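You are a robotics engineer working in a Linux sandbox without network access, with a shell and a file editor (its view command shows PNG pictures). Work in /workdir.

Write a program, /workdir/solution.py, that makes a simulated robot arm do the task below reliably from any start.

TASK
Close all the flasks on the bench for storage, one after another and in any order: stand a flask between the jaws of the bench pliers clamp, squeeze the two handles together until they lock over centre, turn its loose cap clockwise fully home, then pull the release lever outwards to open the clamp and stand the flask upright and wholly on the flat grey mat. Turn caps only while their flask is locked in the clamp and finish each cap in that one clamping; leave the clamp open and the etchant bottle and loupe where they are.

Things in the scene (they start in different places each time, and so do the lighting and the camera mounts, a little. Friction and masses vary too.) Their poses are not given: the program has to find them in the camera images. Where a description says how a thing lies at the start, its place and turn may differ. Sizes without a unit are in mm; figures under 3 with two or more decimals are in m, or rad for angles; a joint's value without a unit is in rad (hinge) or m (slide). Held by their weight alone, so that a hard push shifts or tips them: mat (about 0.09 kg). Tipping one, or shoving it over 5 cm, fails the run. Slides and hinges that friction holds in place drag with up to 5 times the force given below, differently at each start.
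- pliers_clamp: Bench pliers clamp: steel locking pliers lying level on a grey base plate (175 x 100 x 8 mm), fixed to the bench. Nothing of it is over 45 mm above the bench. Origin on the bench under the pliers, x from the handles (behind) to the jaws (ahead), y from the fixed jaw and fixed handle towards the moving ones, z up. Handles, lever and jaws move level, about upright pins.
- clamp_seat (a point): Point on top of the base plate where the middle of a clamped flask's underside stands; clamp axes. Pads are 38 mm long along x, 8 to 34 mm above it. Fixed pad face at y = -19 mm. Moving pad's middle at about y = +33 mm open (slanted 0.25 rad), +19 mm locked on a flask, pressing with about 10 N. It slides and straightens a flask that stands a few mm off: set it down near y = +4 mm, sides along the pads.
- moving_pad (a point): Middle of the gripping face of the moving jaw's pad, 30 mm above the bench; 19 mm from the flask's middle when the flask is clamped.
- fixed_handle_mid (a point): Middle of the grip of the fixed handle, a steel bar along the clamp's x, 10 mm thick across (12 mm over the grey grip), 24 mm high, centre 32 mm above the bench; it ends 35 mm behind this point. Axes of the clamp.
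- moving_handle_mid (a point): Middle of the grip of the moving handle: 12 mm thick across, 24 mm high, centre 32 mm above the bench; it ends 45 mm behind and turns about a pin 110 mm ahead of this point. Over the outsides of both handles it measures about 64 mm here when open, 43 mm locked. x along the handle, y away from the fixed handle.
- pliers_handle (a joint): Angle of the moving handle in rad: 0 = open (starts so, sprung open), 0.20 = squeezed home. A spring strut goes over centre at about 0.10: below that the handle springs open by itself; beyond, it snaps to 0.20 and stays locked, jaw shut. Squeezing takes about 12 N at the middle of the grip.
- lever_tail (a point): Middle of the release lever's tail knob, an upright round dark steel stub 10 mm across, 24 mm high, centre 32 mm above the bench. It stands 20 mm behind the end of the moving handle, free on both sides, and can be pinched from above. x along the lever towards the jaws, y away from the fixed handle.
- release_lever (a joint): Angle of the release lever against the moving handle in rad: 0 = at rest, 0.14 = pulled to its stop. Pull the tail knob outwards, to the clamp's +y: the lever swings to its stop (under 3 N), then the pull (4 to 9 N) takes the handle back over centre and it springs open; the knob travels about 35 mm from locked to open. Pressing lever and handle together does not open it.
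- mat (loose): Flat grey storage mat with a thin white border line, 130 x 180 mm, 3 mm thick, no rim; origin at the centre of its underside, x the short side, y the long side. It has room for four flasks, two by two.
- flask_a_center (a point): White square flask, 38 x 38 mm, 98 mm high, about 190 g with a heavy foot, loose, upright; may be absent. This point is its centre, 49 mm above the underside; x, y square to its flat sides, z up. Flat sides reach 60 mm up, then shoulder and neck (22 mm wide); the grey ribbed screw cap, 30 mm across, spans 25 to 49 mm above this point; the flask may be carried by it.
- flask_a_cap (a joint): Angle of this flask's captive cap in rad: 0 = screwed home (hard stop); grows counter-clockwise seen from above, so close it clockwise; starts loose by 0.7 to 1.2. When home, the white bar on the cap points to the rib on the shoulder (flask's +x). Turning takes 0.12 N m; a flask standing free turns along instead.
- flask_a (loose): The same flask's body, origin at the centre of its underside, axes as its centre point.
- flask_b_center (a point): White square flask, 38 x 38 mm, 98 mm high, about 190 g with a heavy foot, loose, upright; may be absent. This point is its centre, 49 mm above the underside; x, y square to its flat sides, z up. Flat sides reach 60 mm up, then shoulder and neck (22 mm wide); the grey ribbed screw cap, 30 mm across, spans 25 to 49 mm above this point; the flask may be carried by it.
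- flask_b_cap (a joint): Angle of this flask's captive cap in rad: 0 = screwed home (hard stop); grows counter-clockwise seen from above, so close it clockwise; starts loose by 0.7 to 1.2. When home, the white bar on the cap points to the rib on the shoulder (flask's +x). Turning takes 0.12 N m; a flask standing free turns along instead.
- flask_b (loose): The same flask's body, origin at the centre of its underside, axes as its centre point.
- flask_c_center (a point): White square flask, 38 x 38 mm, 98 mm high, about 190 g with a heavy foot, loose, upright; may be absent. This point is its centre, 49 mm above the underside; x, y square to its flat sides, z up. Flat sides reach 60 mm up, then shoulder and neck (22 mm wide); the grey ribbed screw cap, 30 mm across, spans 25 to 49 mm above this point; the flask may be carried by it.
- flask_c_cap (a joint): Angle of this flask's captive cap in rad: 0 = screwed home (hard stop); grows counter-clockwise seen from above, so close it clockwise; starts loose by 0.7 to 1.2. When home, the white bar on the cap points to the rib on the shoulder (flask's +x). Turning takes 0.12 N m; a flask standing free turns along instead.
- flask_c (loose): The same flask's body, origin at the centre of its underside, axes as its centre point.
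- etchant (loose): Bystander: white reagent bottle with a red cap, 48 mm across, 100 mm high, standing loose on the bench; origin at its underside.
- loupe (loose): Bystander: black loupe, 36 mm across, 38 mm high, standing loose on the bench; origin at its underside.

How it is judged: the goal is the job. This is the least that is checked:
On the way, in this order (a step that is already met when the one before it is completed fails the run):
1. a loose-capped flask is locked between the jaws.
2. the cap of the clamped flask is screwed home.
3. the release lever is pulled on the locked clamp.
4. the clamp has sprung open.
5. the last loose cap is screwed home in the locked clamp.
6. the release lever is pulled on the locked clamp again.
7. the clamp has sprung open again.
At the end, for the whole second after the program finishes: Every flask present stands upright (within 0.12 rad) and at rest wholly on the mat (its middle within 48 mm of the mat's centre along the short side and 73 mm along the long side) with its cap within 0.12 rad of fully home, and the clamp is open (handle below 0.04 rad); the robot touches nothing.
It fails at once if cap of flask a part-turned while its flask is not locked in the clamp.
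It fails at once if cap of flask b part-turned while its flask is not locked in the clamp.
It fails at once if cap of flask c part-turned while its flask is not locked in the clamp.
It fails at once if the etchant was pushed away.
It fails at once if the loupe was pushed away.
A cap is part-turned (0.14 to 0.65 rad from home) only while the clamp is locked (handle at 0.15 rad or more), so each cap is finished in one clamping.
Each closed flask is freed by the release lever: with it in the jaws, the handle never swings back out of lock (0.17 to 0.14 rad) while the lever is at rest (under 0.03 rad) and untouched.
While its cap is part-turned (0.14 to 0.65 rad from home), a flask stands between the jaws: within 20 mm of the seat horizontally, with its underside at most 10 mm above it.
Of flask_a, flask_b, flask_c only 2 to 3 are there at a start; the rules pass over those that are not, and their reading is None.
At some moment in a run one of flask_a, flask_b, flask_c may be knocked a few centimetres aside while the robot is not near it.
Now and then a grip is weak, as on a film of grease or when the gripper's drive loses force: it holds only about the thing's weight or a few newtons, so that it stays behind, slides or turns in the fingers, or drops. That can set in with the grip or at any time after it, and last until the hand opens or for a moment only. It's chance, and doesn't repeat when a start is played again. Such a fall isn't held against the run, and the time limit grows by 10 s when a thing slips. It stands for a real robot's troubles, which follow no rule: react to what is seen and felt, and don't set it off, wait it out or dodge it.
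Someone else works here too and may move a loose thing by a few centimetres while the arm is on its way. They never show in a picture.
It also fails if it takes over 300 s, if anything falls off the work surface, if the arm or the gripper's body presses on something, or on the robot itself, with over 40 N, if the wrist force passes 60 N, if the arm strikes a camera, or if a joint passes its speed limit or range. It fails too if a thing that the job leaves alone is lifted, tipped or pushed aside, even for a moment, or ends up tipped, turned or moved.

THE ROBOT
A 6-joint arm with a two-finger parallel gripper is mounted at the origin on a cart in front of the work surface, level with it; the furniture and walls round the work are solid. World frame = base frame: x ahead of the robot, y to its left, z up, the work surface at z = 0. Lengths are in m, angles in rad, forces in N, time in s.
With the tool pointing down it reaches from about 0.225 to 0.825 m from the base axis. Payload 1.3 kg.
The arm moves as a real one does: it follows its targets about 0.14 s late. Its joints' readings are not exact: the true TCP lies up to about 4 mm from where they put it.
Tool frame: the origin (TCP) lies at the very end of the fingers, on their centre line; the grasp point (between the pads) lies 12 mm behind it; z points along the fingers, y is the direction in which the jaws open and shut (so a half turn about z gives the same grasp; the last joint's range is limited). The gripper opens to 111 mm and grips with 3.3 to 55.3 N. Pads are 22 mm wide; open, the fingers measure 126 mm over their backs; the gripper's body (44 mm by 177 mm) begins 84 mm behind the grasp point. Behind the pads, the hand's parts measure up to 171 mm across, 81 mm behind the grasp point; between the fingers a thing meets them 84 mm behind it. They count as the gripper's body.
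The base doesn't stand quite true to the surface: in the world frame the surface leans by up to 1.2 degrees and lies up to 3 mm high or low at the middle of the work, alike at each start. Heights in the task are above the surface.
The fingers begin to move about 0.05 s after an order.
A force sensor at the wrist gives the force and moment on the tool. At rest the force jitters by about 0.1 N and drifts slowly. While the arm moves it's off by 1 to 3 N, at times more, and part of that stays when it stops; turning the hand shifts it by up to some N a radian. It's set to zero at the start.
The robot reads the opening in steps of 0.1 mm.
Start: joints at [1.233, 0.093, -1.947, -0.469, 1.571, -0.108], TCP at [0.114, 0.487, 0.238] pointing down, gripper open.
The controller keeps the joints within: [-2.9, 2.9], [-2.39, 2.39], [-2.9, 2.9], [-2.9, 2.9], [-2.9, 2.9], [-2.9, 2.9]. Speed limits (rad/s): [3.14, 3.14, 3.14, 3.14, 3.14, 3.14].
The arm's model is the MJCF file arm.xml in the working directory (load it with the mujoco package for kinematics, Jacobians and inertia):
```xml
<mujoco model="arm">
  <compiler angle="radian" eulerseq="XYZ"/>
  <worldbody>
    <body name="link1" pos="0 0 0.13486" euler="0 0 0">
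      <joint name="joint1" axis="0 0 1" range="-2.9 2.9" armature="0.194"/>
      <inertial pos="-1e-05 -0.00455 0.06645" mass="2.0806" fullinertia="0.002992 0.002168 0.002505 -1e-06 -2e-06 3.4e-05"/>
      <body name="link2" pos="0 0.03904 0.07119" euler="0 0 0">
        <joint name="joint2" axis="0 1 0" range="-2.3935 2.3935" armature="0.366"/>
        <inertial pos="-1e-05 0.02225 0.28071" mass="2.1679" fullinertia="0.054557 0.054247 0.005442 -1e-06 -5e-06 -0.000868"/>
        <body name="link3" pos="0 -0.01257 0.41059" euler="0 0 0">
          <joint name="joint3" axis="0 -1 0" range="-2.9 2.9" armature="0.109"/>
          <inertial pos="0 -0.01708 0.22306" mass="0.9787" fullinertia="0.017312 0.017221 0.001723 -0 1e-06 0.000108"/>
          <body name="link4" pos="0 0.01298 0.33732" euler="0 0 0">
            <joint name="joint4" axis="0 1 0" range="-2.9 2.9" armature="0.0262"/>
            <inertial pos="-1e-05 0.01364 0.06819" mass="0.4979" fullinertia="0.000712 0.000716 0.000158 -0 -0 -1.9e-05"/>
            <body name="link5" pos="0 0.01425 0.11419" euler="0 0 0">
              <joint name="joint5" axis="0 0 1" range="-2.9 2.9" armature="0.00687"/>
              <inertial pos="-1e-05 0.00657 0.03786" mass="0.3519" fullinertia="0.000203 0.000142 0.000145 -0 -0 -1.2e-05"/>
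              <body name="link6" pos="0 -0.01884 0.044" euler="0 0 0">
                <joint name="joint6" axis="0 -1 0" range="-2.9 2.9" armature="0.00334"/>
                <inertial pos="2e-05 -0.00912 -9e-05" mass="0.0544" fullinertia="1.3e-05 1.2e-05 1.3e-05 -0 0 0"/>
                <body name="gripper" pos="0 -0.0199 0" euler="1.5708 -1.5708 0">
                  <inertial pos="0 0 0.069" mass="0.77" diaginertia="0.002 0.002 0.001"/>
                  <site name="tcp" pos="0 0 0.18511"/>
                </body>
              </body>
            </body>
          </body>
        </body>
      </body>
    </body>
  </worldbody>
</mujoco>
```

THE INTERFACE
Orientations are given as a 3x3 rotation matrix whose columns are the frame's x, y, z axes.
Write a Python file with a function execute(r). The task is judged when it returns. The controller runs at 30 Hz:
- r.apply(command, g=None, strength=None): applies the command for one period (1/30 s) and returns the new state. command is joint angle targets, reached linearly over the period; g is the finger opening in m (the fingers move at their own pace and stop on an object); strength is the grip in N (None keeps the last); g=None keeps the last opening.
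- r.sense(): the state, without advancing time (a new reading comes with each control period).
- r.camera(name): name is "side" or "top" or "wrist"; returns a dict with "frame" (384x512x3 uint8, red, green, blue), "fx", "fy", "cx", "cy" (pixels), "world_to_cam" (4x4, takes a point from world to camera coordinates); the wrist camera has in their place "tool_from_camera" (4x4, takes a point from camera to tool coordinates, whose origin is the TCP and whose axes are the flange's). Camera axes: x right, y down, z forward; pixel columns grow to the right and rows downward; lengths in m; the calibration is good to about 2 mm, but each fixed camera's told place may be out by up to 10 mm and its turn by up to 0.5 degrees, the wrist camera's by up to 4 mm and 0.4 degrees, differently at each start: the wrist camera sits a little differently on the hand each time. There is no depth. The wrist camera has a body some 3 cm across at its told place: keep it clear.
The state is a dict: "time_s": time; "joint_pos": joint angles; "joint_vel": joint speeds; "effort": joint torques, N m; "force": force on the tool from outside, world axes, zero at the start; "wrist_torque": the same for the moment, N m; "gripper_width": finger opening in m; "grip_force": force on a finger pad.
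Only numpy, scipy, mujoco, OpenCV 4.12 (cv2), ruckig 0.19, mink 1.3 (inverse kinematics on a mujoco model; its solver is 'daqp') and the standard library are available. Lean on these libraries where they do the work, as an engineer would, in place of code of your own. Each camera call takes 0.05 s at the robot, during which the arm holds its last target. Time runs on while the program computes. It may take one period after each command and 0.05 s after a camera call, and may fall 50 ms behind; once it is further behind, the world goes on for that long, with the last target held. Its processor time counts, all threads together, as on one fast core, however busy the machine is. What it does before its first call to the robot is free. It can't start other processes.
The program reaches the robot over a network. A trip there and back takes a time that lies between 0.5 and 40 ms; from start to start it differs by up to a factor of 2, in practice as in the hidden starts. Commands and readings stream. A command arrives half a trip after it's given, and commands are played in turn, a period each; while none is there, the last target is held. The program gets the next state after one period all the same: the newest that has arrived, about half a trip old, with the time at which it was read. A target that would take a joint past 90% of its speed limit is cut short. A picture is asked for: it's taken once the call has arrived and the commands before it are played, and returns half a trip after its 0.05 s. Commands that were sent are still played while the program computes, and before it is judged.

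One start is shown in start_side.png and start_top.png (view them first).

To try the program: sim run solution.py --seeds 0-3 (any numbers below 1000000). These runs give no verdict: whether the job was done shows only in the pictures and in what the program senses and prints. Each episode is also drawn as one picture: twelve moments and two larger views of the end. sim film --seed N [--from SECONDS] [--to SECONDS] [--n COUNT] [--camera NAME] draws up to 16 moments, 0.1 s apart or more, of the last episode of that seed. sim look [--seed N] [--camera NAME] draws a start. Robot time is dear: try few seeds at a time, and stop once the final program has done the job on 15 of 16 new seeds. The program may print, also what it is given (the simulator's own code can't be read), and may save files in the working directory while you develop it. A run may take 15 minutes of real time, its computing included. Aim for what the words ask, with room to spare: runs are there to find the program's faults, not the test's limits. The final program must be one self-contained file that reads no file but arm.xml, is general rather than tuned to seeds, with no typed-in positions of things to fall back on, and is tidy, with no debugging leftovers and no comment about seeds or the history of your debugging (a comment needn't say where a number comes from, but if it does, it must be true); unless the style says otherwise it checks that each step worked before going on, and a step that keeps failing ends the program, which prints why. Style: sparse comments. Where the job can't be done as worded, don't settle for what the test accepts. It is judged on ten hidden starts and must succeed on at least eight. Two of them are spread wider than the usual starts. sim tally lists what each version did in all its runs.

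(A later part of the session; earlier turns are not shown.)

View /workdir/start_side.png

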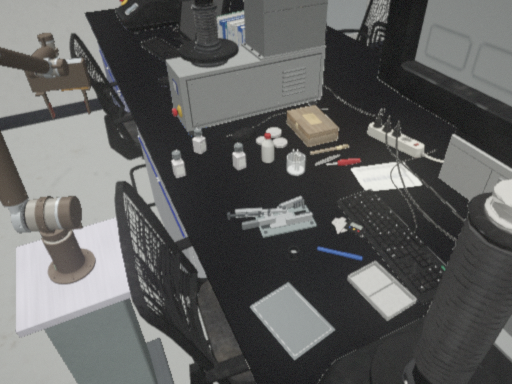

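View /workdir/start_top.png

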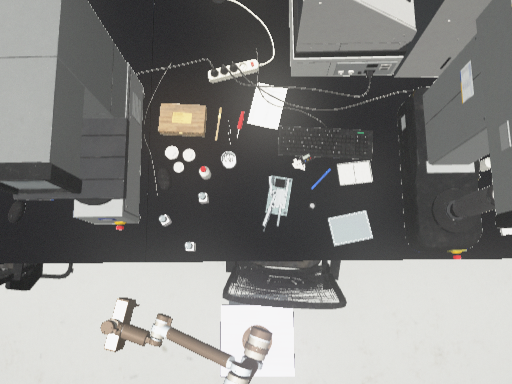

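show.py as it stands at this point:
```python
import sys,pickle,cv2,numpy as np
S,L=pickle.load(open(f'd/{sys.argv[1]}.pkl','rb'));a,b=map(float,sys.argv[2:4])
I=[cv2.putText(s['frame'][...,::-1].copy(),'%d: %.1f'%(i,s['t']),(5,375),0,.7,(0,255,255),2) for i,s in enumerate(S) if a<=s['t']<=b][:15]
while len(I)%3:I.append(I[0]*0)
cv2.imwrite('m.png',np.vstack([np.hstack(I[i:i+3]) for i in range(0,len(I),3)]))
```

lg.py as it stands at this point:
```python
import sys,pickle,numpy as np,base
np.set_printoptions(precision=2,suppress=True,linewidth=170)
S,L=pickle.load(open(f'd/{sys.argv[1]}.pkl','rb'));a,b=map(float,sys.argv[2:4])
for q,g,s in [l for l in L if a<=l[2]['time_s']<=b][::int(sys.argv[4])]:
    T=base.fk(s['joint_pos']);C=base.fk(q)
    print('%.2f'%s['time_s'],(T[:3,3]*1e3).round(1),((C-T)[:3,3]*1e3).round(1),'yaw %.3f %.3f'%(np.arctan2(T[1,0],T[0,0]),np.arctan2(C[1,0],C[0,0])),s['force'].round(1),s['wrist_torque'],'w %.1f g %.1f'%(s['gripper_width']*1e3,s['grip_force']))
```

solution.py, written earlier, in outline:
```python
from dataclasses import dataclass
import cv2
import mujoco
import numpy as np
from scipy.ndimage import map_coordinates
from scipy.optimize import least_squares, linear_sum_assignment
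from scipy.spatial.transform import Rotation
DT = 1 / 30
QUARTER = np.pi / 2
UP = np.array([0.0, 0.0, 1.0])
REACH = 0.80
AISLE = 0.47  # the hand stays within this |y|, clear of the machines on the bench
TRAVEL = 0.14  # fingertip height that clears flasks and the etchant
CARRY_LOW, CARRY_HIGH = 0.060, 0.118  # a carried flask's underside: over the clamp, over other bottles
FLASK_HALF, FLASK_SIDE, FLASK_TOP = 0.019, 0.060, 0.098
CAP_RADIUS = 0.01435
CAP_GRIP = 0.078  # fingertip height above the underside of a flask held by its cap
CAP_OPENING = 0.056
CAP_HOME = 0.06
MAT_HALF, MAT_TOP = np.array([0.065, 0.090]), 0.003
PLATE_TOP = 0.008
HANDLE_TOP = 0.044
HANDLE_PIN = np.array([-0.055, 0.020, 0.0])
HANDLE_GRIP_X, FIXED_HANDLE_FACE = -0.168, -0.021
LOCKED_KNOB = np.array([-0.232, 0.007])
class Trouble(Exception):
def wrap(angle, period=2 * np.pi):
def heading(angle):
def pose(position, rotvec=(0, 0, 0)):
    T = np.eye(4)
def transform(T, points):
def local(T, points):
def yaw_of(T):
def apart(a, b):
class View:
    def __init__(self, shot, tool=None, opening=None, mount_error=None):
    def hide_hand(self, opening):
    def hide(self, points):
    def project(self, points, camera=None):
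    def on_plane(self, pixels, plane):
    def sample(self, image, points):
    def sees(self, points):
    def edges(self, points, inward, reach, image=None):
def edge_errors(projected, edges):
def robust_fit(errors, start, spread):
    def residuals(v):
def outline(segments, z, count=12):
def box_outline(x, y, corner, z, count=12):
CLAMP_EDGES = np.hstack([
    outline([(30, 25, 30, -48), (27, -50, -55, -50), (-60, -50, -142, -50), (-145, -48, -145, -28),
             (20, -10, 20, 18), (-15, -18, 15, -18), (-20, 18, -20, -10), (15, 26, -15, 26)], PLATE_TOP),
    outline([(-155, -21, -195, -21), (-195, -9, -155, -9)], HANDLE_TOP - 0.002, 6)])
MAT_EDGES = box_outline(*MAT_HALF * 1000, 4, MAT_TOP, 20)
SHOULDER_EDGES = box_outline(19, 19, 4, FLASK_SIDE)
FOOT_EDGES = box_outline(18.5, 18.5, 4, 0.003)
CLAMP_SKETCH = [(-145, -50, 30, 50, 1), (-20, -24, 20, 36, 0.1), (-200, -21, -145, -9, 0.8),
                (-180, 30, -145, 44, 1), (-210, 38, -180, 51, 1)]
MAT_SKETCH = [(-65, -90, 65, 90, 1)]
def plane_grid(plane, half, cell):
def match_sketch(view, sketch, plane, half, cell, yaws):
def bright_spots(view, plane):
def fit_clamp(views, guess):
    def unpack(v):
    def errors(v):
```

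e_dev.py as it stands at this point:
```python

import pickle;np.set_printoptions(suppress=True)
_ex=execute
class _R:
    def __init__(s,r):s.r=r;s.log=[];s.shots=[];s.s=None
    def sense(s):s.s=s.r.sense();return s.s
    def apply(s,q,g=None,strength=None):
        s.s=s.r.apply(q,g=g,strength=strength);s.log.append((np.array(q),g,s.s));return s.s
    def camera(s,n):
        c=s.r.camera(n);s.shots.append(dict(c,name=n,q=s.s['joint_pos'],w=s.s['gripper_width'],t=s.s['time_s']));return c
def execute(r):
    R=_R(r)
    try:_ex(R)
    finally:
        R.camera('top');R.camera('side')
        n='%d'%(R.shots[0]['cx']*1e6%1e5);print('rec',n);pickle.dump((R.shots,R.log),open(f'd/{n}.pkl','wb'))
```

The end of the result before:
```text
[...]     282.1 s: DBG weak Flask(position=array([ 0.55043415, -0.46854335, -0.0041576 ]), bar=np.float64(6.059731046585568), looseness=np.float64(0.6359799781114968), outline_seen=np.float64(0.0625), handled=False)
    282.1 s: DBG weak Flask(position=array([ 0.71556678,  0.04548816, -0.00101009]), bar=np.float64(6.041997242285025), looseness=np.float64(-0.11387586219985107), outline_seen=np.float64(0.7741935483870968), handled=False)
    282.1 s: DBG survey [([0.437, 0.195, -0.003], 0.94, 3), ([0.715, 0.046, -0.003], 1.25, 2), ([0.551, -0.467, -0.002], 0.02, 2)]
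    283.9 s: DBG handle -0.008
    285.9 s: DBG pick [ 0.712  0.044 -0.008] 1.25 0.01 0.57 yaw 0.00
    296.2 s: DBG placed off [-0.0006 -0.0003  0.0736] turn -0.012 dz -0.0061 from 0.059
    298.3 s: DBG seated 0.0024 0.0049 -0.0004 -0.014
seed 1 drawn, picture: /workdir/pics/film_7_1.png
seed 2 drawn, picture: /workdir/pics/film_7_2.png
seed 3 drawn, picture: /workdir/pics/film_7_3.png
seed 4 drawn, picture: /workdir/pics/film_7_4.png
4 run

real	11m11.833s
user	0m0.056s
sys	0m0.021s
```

```bash
cd /workdir; sed -i "s/R.shots\[0\]\['cx'\]\*1e6%1e5/R.shots[0]['world_to_cam'][0,3]*1e9%1e5/" e_dev.py
sed -i "s/^        R.camera('top');R.camera('side')/        try:R.camera('top');R.camera('side')\n        except BaseException:pass/" e_dev.py
ls -la d; python show.py 51352 28 62;  python -c "
import pickle;S,L=pickle.load(open('d/51352.pkl','rb'));print(len(S),S[-1]['t'])"
```

View /workdir/m.png

```text
total 67348
drwxr-xr-x 2 agent agent     4096 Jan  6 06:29 .
drwxr-xr-x 4 agent agent     4096 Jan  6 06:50 ..
-rw-r--r-- 1 agent agent 57533494 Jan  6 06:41 51352.pkl
-rw-r--r-- 1 agent agent 10497215 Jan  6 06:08 p1.pkl
-rw-r--r-- 1 agent agent   351449 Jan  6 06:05 side.png
-rw-r--r-- 1 agent agent   292963 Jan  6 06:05 top.png
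-rw-r--r-- 1 agent agent      256 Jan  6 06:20 v.npy
-rw-r--r-- 1 agent agent   266485 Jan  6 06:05 wrist.png
91 267.125
```

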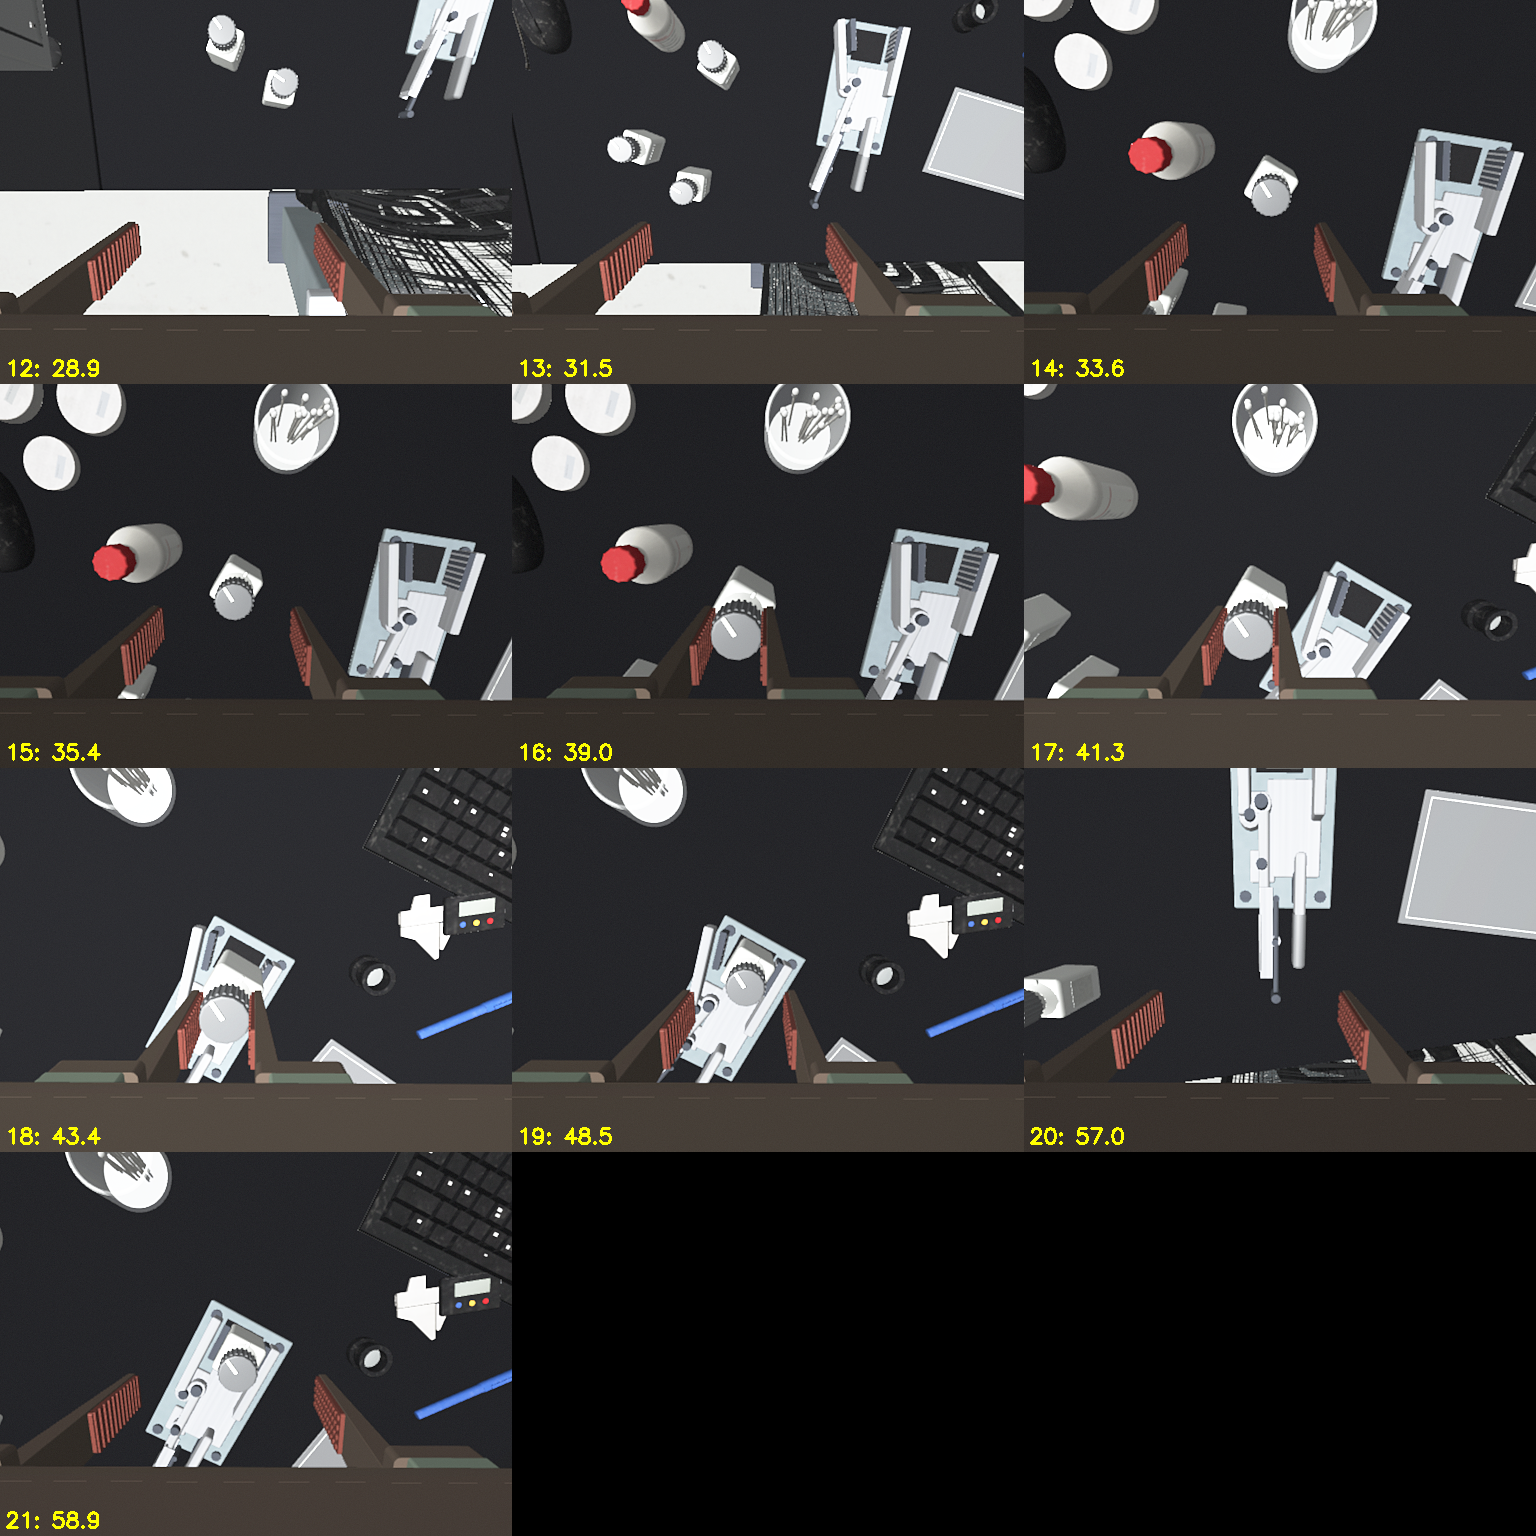

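```bash
cd /workdir; mv d/51352.pkl d/s2.pkl; cat > rp.py <<'E'
import pickle,base,sys,time
from solution import *
np.set_printoptions(precision=4,suppress=True,linewidth=160)
def load(n):
    S,L=pickle.load(open(f'd/{n}.pkl','rb'))
    mk=lambda m:[View(c,base.fk(c['q']),c['w'],m) if c['name']=='wrist' else View(c) for c in S]
    V=mk(np.eye(4))
    r=match_sketch(V[0],CLAMP_SKETCH,pose([.5,0,0]),.6,.005,np.arange(-np.pi,np.pi,.09))
    g=match_sketch(V[3],CLAMP_SKETCH,r@pose(PLATE_TOP*UP),.05,.002,np.arange(-.2,.21,.025))
    cl,m,q=fit_clamp(V[1:6],g@pose(-PLATE_TOP*UP))
    return S,mk(m),cl
def tile(I,n):
    while len(I)%n:I.append(I[0]*0)
    cv2.imwrite('m.png',np.vstack([np.hstack(I[i:i+n]) for i in range(0,len(I),n)]).astype('u1'))
E
cat > t4.py <<'E'
from rp import *
import solution
S,V,cl=load('s2');I=[]
ob=solution.read_bar
def rb(v,t):
    o=ob(v,t);print('   bar',t[:3,3],o);return o
solution.read_bar=rb
for k,p in [(12,(.488,.228)),(13,(.542,.298)),(21,cl[:2,3]),(22,cl[:2,3]),(23,cl[:2,3]),(33,cl[:2,3])]:
    print(k,S[k]['t'],find_flasks(V[k],np.array([*p,cl[2,3]+.003]),.04))
    I.append(V[k].sample(V[k].rgb,plane_grid(pose([*p,.1]),.035,.0002))[...,::-1])
tile(I,3)
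E
python t4.py; python lg.py s2 121 130.5 9
```

View /workdir/m.png

```text
   bar [0.489 0.228 0.097] 1.0011246704129961
   bar [0.4879 0.2279 0.0986] 0.9518155916513256
12 28.9083 [Flask(position=array([0.4879, 0.2279, 0.0006]), bar=np.float64(0.9518155916513256), looseness=np.float64(1.1376079489952975), outline_seen=np.float64(0.9), handled=False)]
   bar [0.542 0.299 0.097] None
   bar [0.543 0.289 0.097] None
13 31.5333 []
   bar [ 0.6772 -0.0278  0.097 ] 0.9285904689116404
   bar [ 0.6788 -0.0278  0.1013] 0.9447472286285937
21 58.925 [Flask(position=array([ 0.6788, -0.0278,  0.0033]), bar=np.float64(0.9447472286285937), looseness=np.float64(1.0910604720773072), outline_seen=np.float64(0.9310344827586207), handled=False)]
   bar [ 0.6792 -0.0258  0.097 ] None
   bar [ 0.6822 -0.0328  0.097 ] None
22 66.2583 []
   bar [ 0.6812 -0.0278  0.097 ] None
23 68.45 []
33 97.8 []
121.02 [673.8 -26.8  83.6] [ 6.2 -1.4 27.2] yaw -0.000 0.000 [-0.8 -0.3 -3.6] [ 0.    0.06 -0.  ] w 29.1 g 55.0
121.32 [679.5 -27.8 120.8] [ 0.5 -0.5 11.3] yaw -0.000 0.000 [ 0.1 -0.7 -1.4] [-0.    0.01 -0.  ] w 29.1 g 55.0
121.62 [679.7 -28.1 133.1] [ 0.3 -0.1  0.9] yaw -0.000 0.000 [-0.7  0.2 -1.6] [-0. -0. -0.] w 29.1 g 55.0
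122.01 [679.9 -28.2 133.8] [-0.1  0.4  0.2] yaw -0.001 -0.044 [-0.2 -0.  -1.8] [-0. -0.  0.] w 29.1 g 55.0
122.31 [680.  -28.2 135.3] [-2.2  3.9 -1.3] yaw -0.181 -0.377 [-0.4 -0.1 -3. ] [-0.    0.01  0.  ] w 29.1 g 55.0
122.61 [680.3 -27.5 137.7] [-3.   4.3 -3.7] yaw -0.450 -0.477 [-0.   0.2 -1.7] [ 0.03  0.01 -0.01] w 29.1 g 55.0
122.91 [678.2 -24.9 135.3] [-0.9  1.6 -1.3] yaw -0.478 -0.477 [-0.5  0.2 -2.2] [0.01 0.01 0.01] w 29.1 g 55.0
123.21 [677.4 -23.3 134.3] [-0.2  0.  -0.3] yaw -0.477 -0.477 [-0.5 -0.3 -1.8] [ 0.01  0.01 -0.01] w 29.1 g 55.0
123.60 [677.3 -23.1 134.1] [ 0.3 -0.3 -0.1] yaw -0.477 -0.473 [-0.2 -0.4 -1.7] [-0.01  0.01  0.  ] w 29.1 g 55.0
123.90 [677.3 -23.1 134.1] [ 0.3 -0.3 -4.7] yaw -0.473 -0.473 [-0.4 -0.5 -2.1] [-0.    0.03  0.  ] w 29.1 g 55.0
124.20 [678.6 -23.3 125.1] [ -1.   -0.1 -19.1] yaw -0.472 -0.473 [-0.6  0.1 -0.6] [ 0.    0.01 -0.  ] w 29.1 g 55.0
124.50 [677.5 -22.8 100.2] [ 0.1 -0.6 25.3] yaw -0.459 -0.473 [-0.6  0.2 -4.6] [ 0.05 -0.46  0.05] w 29.1 g 55.0
124.80 [674.6 -24.  121.1] [3.1 0.6 9.8] yaw -0.471 -0.473 [-1.2 -1.1 -2.2] [ 0.   -0.02 -0.01] w 29.1 g 55.0
125.10 [676.5 -23.1 130.4] [ 1.2 -0.4 12.9] yaw -0.471 -0.473 [-0.4 -0.3 -2.6] [-0.02 -0.   -0.  ] w 29.1 g 55.0
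125.40 [677.8 -23.  161.3] [-0.1 -0.5 22.3] yaw -0.472 -0.473 [-1.6  0.5 -2.2] [-0.01 -0.   -0.  ] w 29.1 g 55.0
125.70 [678.2 -23.  193.5] [-0.5 -0.5  2.5] yaw -0.472 -0.472 [ 0.2  0.5 -2.6] [ 0.01  0.01 -0.  ] w 29.1 g 55.0
126.00 [677.6 -23.1 195.6] [ 1.1 -2.5  0.4] yaw -0.414 -0.257 [-1.1 -0.7 -1.5] [-0.    0.01 -0.  ] w 29.1 g 55.0
126.30 [679.3 -24.7 198.2] [ 0.7 -3.5 -2.2] yaw -0.109 -0.004 [-0.2 -1.8 -2.7] [-0.01  0.01 -0.01] w 29.1 g 55.0
126.60 [679.8 -26.2 199.1] [ 0.1 -2.  -4.1] yaw -0.000 -0.000 [ 0.4  0.3 -2.1] [ 0.02  0.02 -0.01] w 29.1 g 55.0
126.90 [681.4 -28.1 196.9] [ -1.4  -0.1 -10.8] yaw 0.001 -0.000 [-0.4 -0.3 -2.1] [-0.01  0.02  0.  ] w 29.1 g 55.0
127.20 [680.8 -28.4 179.9] [ -0.9   0.2 -13. ] yaw 0.000 -0.000 [-0.5  0.2 -0.9] [ 0.01  0.01 -0.  ] w 29.1 g 55.0
127.50 [680.2 -28.3 155.9] [ -0.2   0.1 -14.9] yaw 0.000 -0.000 [-0.2 -0.1 -1.6] [-0.    0.01  0.  ] w 29.1 g 55.0
127.80 [680.  -28.3 129.3] [ -0.    0.1 -13.8] yaw 0.000 -0.000 [ 0.4  0.  -1.8] [ 0.01  0.   -0.01] w 29.1 g 55.0
128.10 [680.  -28.3 106.6] [ 0.   0.1 -9.3] yaw 0.000 -0.000 [-0.6  0.7 -2.4] [-0.01  0.01 -0.01] w 29.1 g 55.0
128.40 [680.  -28.3  93.1] [ 0.   0.1 -3.4] yaw 0.000 -0.000 [ 0.1 -0.6 -2.2] [0.01 0.01 0.  ] w 29.1 g 55.0
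128.70 [680.1 -28.3  89.3] [-0.1  0.1 -0.3] yaw -0.000 -0.000 [-0.1 -0.5 -2. ] [ 0.01 -0.   -0.  ] w 29.1 g 55.0
129.00 [680.  -28.3  89.1] [-0.   0.1 -1.2] yaw -0.000 -0.000 [-0.5 -0.4 -2. ] [0.01 0.01 0.01] w 29.1 g 55.0
129.30 [680.  -28.3  86.4] [ 0.   0.1 -1.8] yaw -0.000 -0.000 [-0.3 -0.8 -1.9] [-0.01  0.01  0.  ] w 29.1 g 55.0
129.60 [680.  -28.3  83.1] [ 0.   0.1 -1.8] yaw -0.000 -0.000 [ 0.  -0.5 -2.1] [-0.01  0.    0.01] w 29.1 g 55.0
129.90 [680.7 -28.4  81.1] [-0.7  0.2 -3.1] yaw 0.000 -0.000 [-0.5 -0.5  0.9] [ 0.03  0.19 -0.  ] w 29.1 g 55.0
130.20 [681.7 -28.5  81. ] [-1.7  0.3  0. ] yaw 0.000 0.000 [-1.8 -0.4  4.1] [0.07 0.36 0.01] w 29.1 g 55.0
130.50 [681.2 -28.6  81. ] [-1.2  0.4  0.1] yaw -0.002 0.000 [ 0.7 -0.5  5.2] [ 0.   -0.21 -0.02] w 29.1 g 55.0
```

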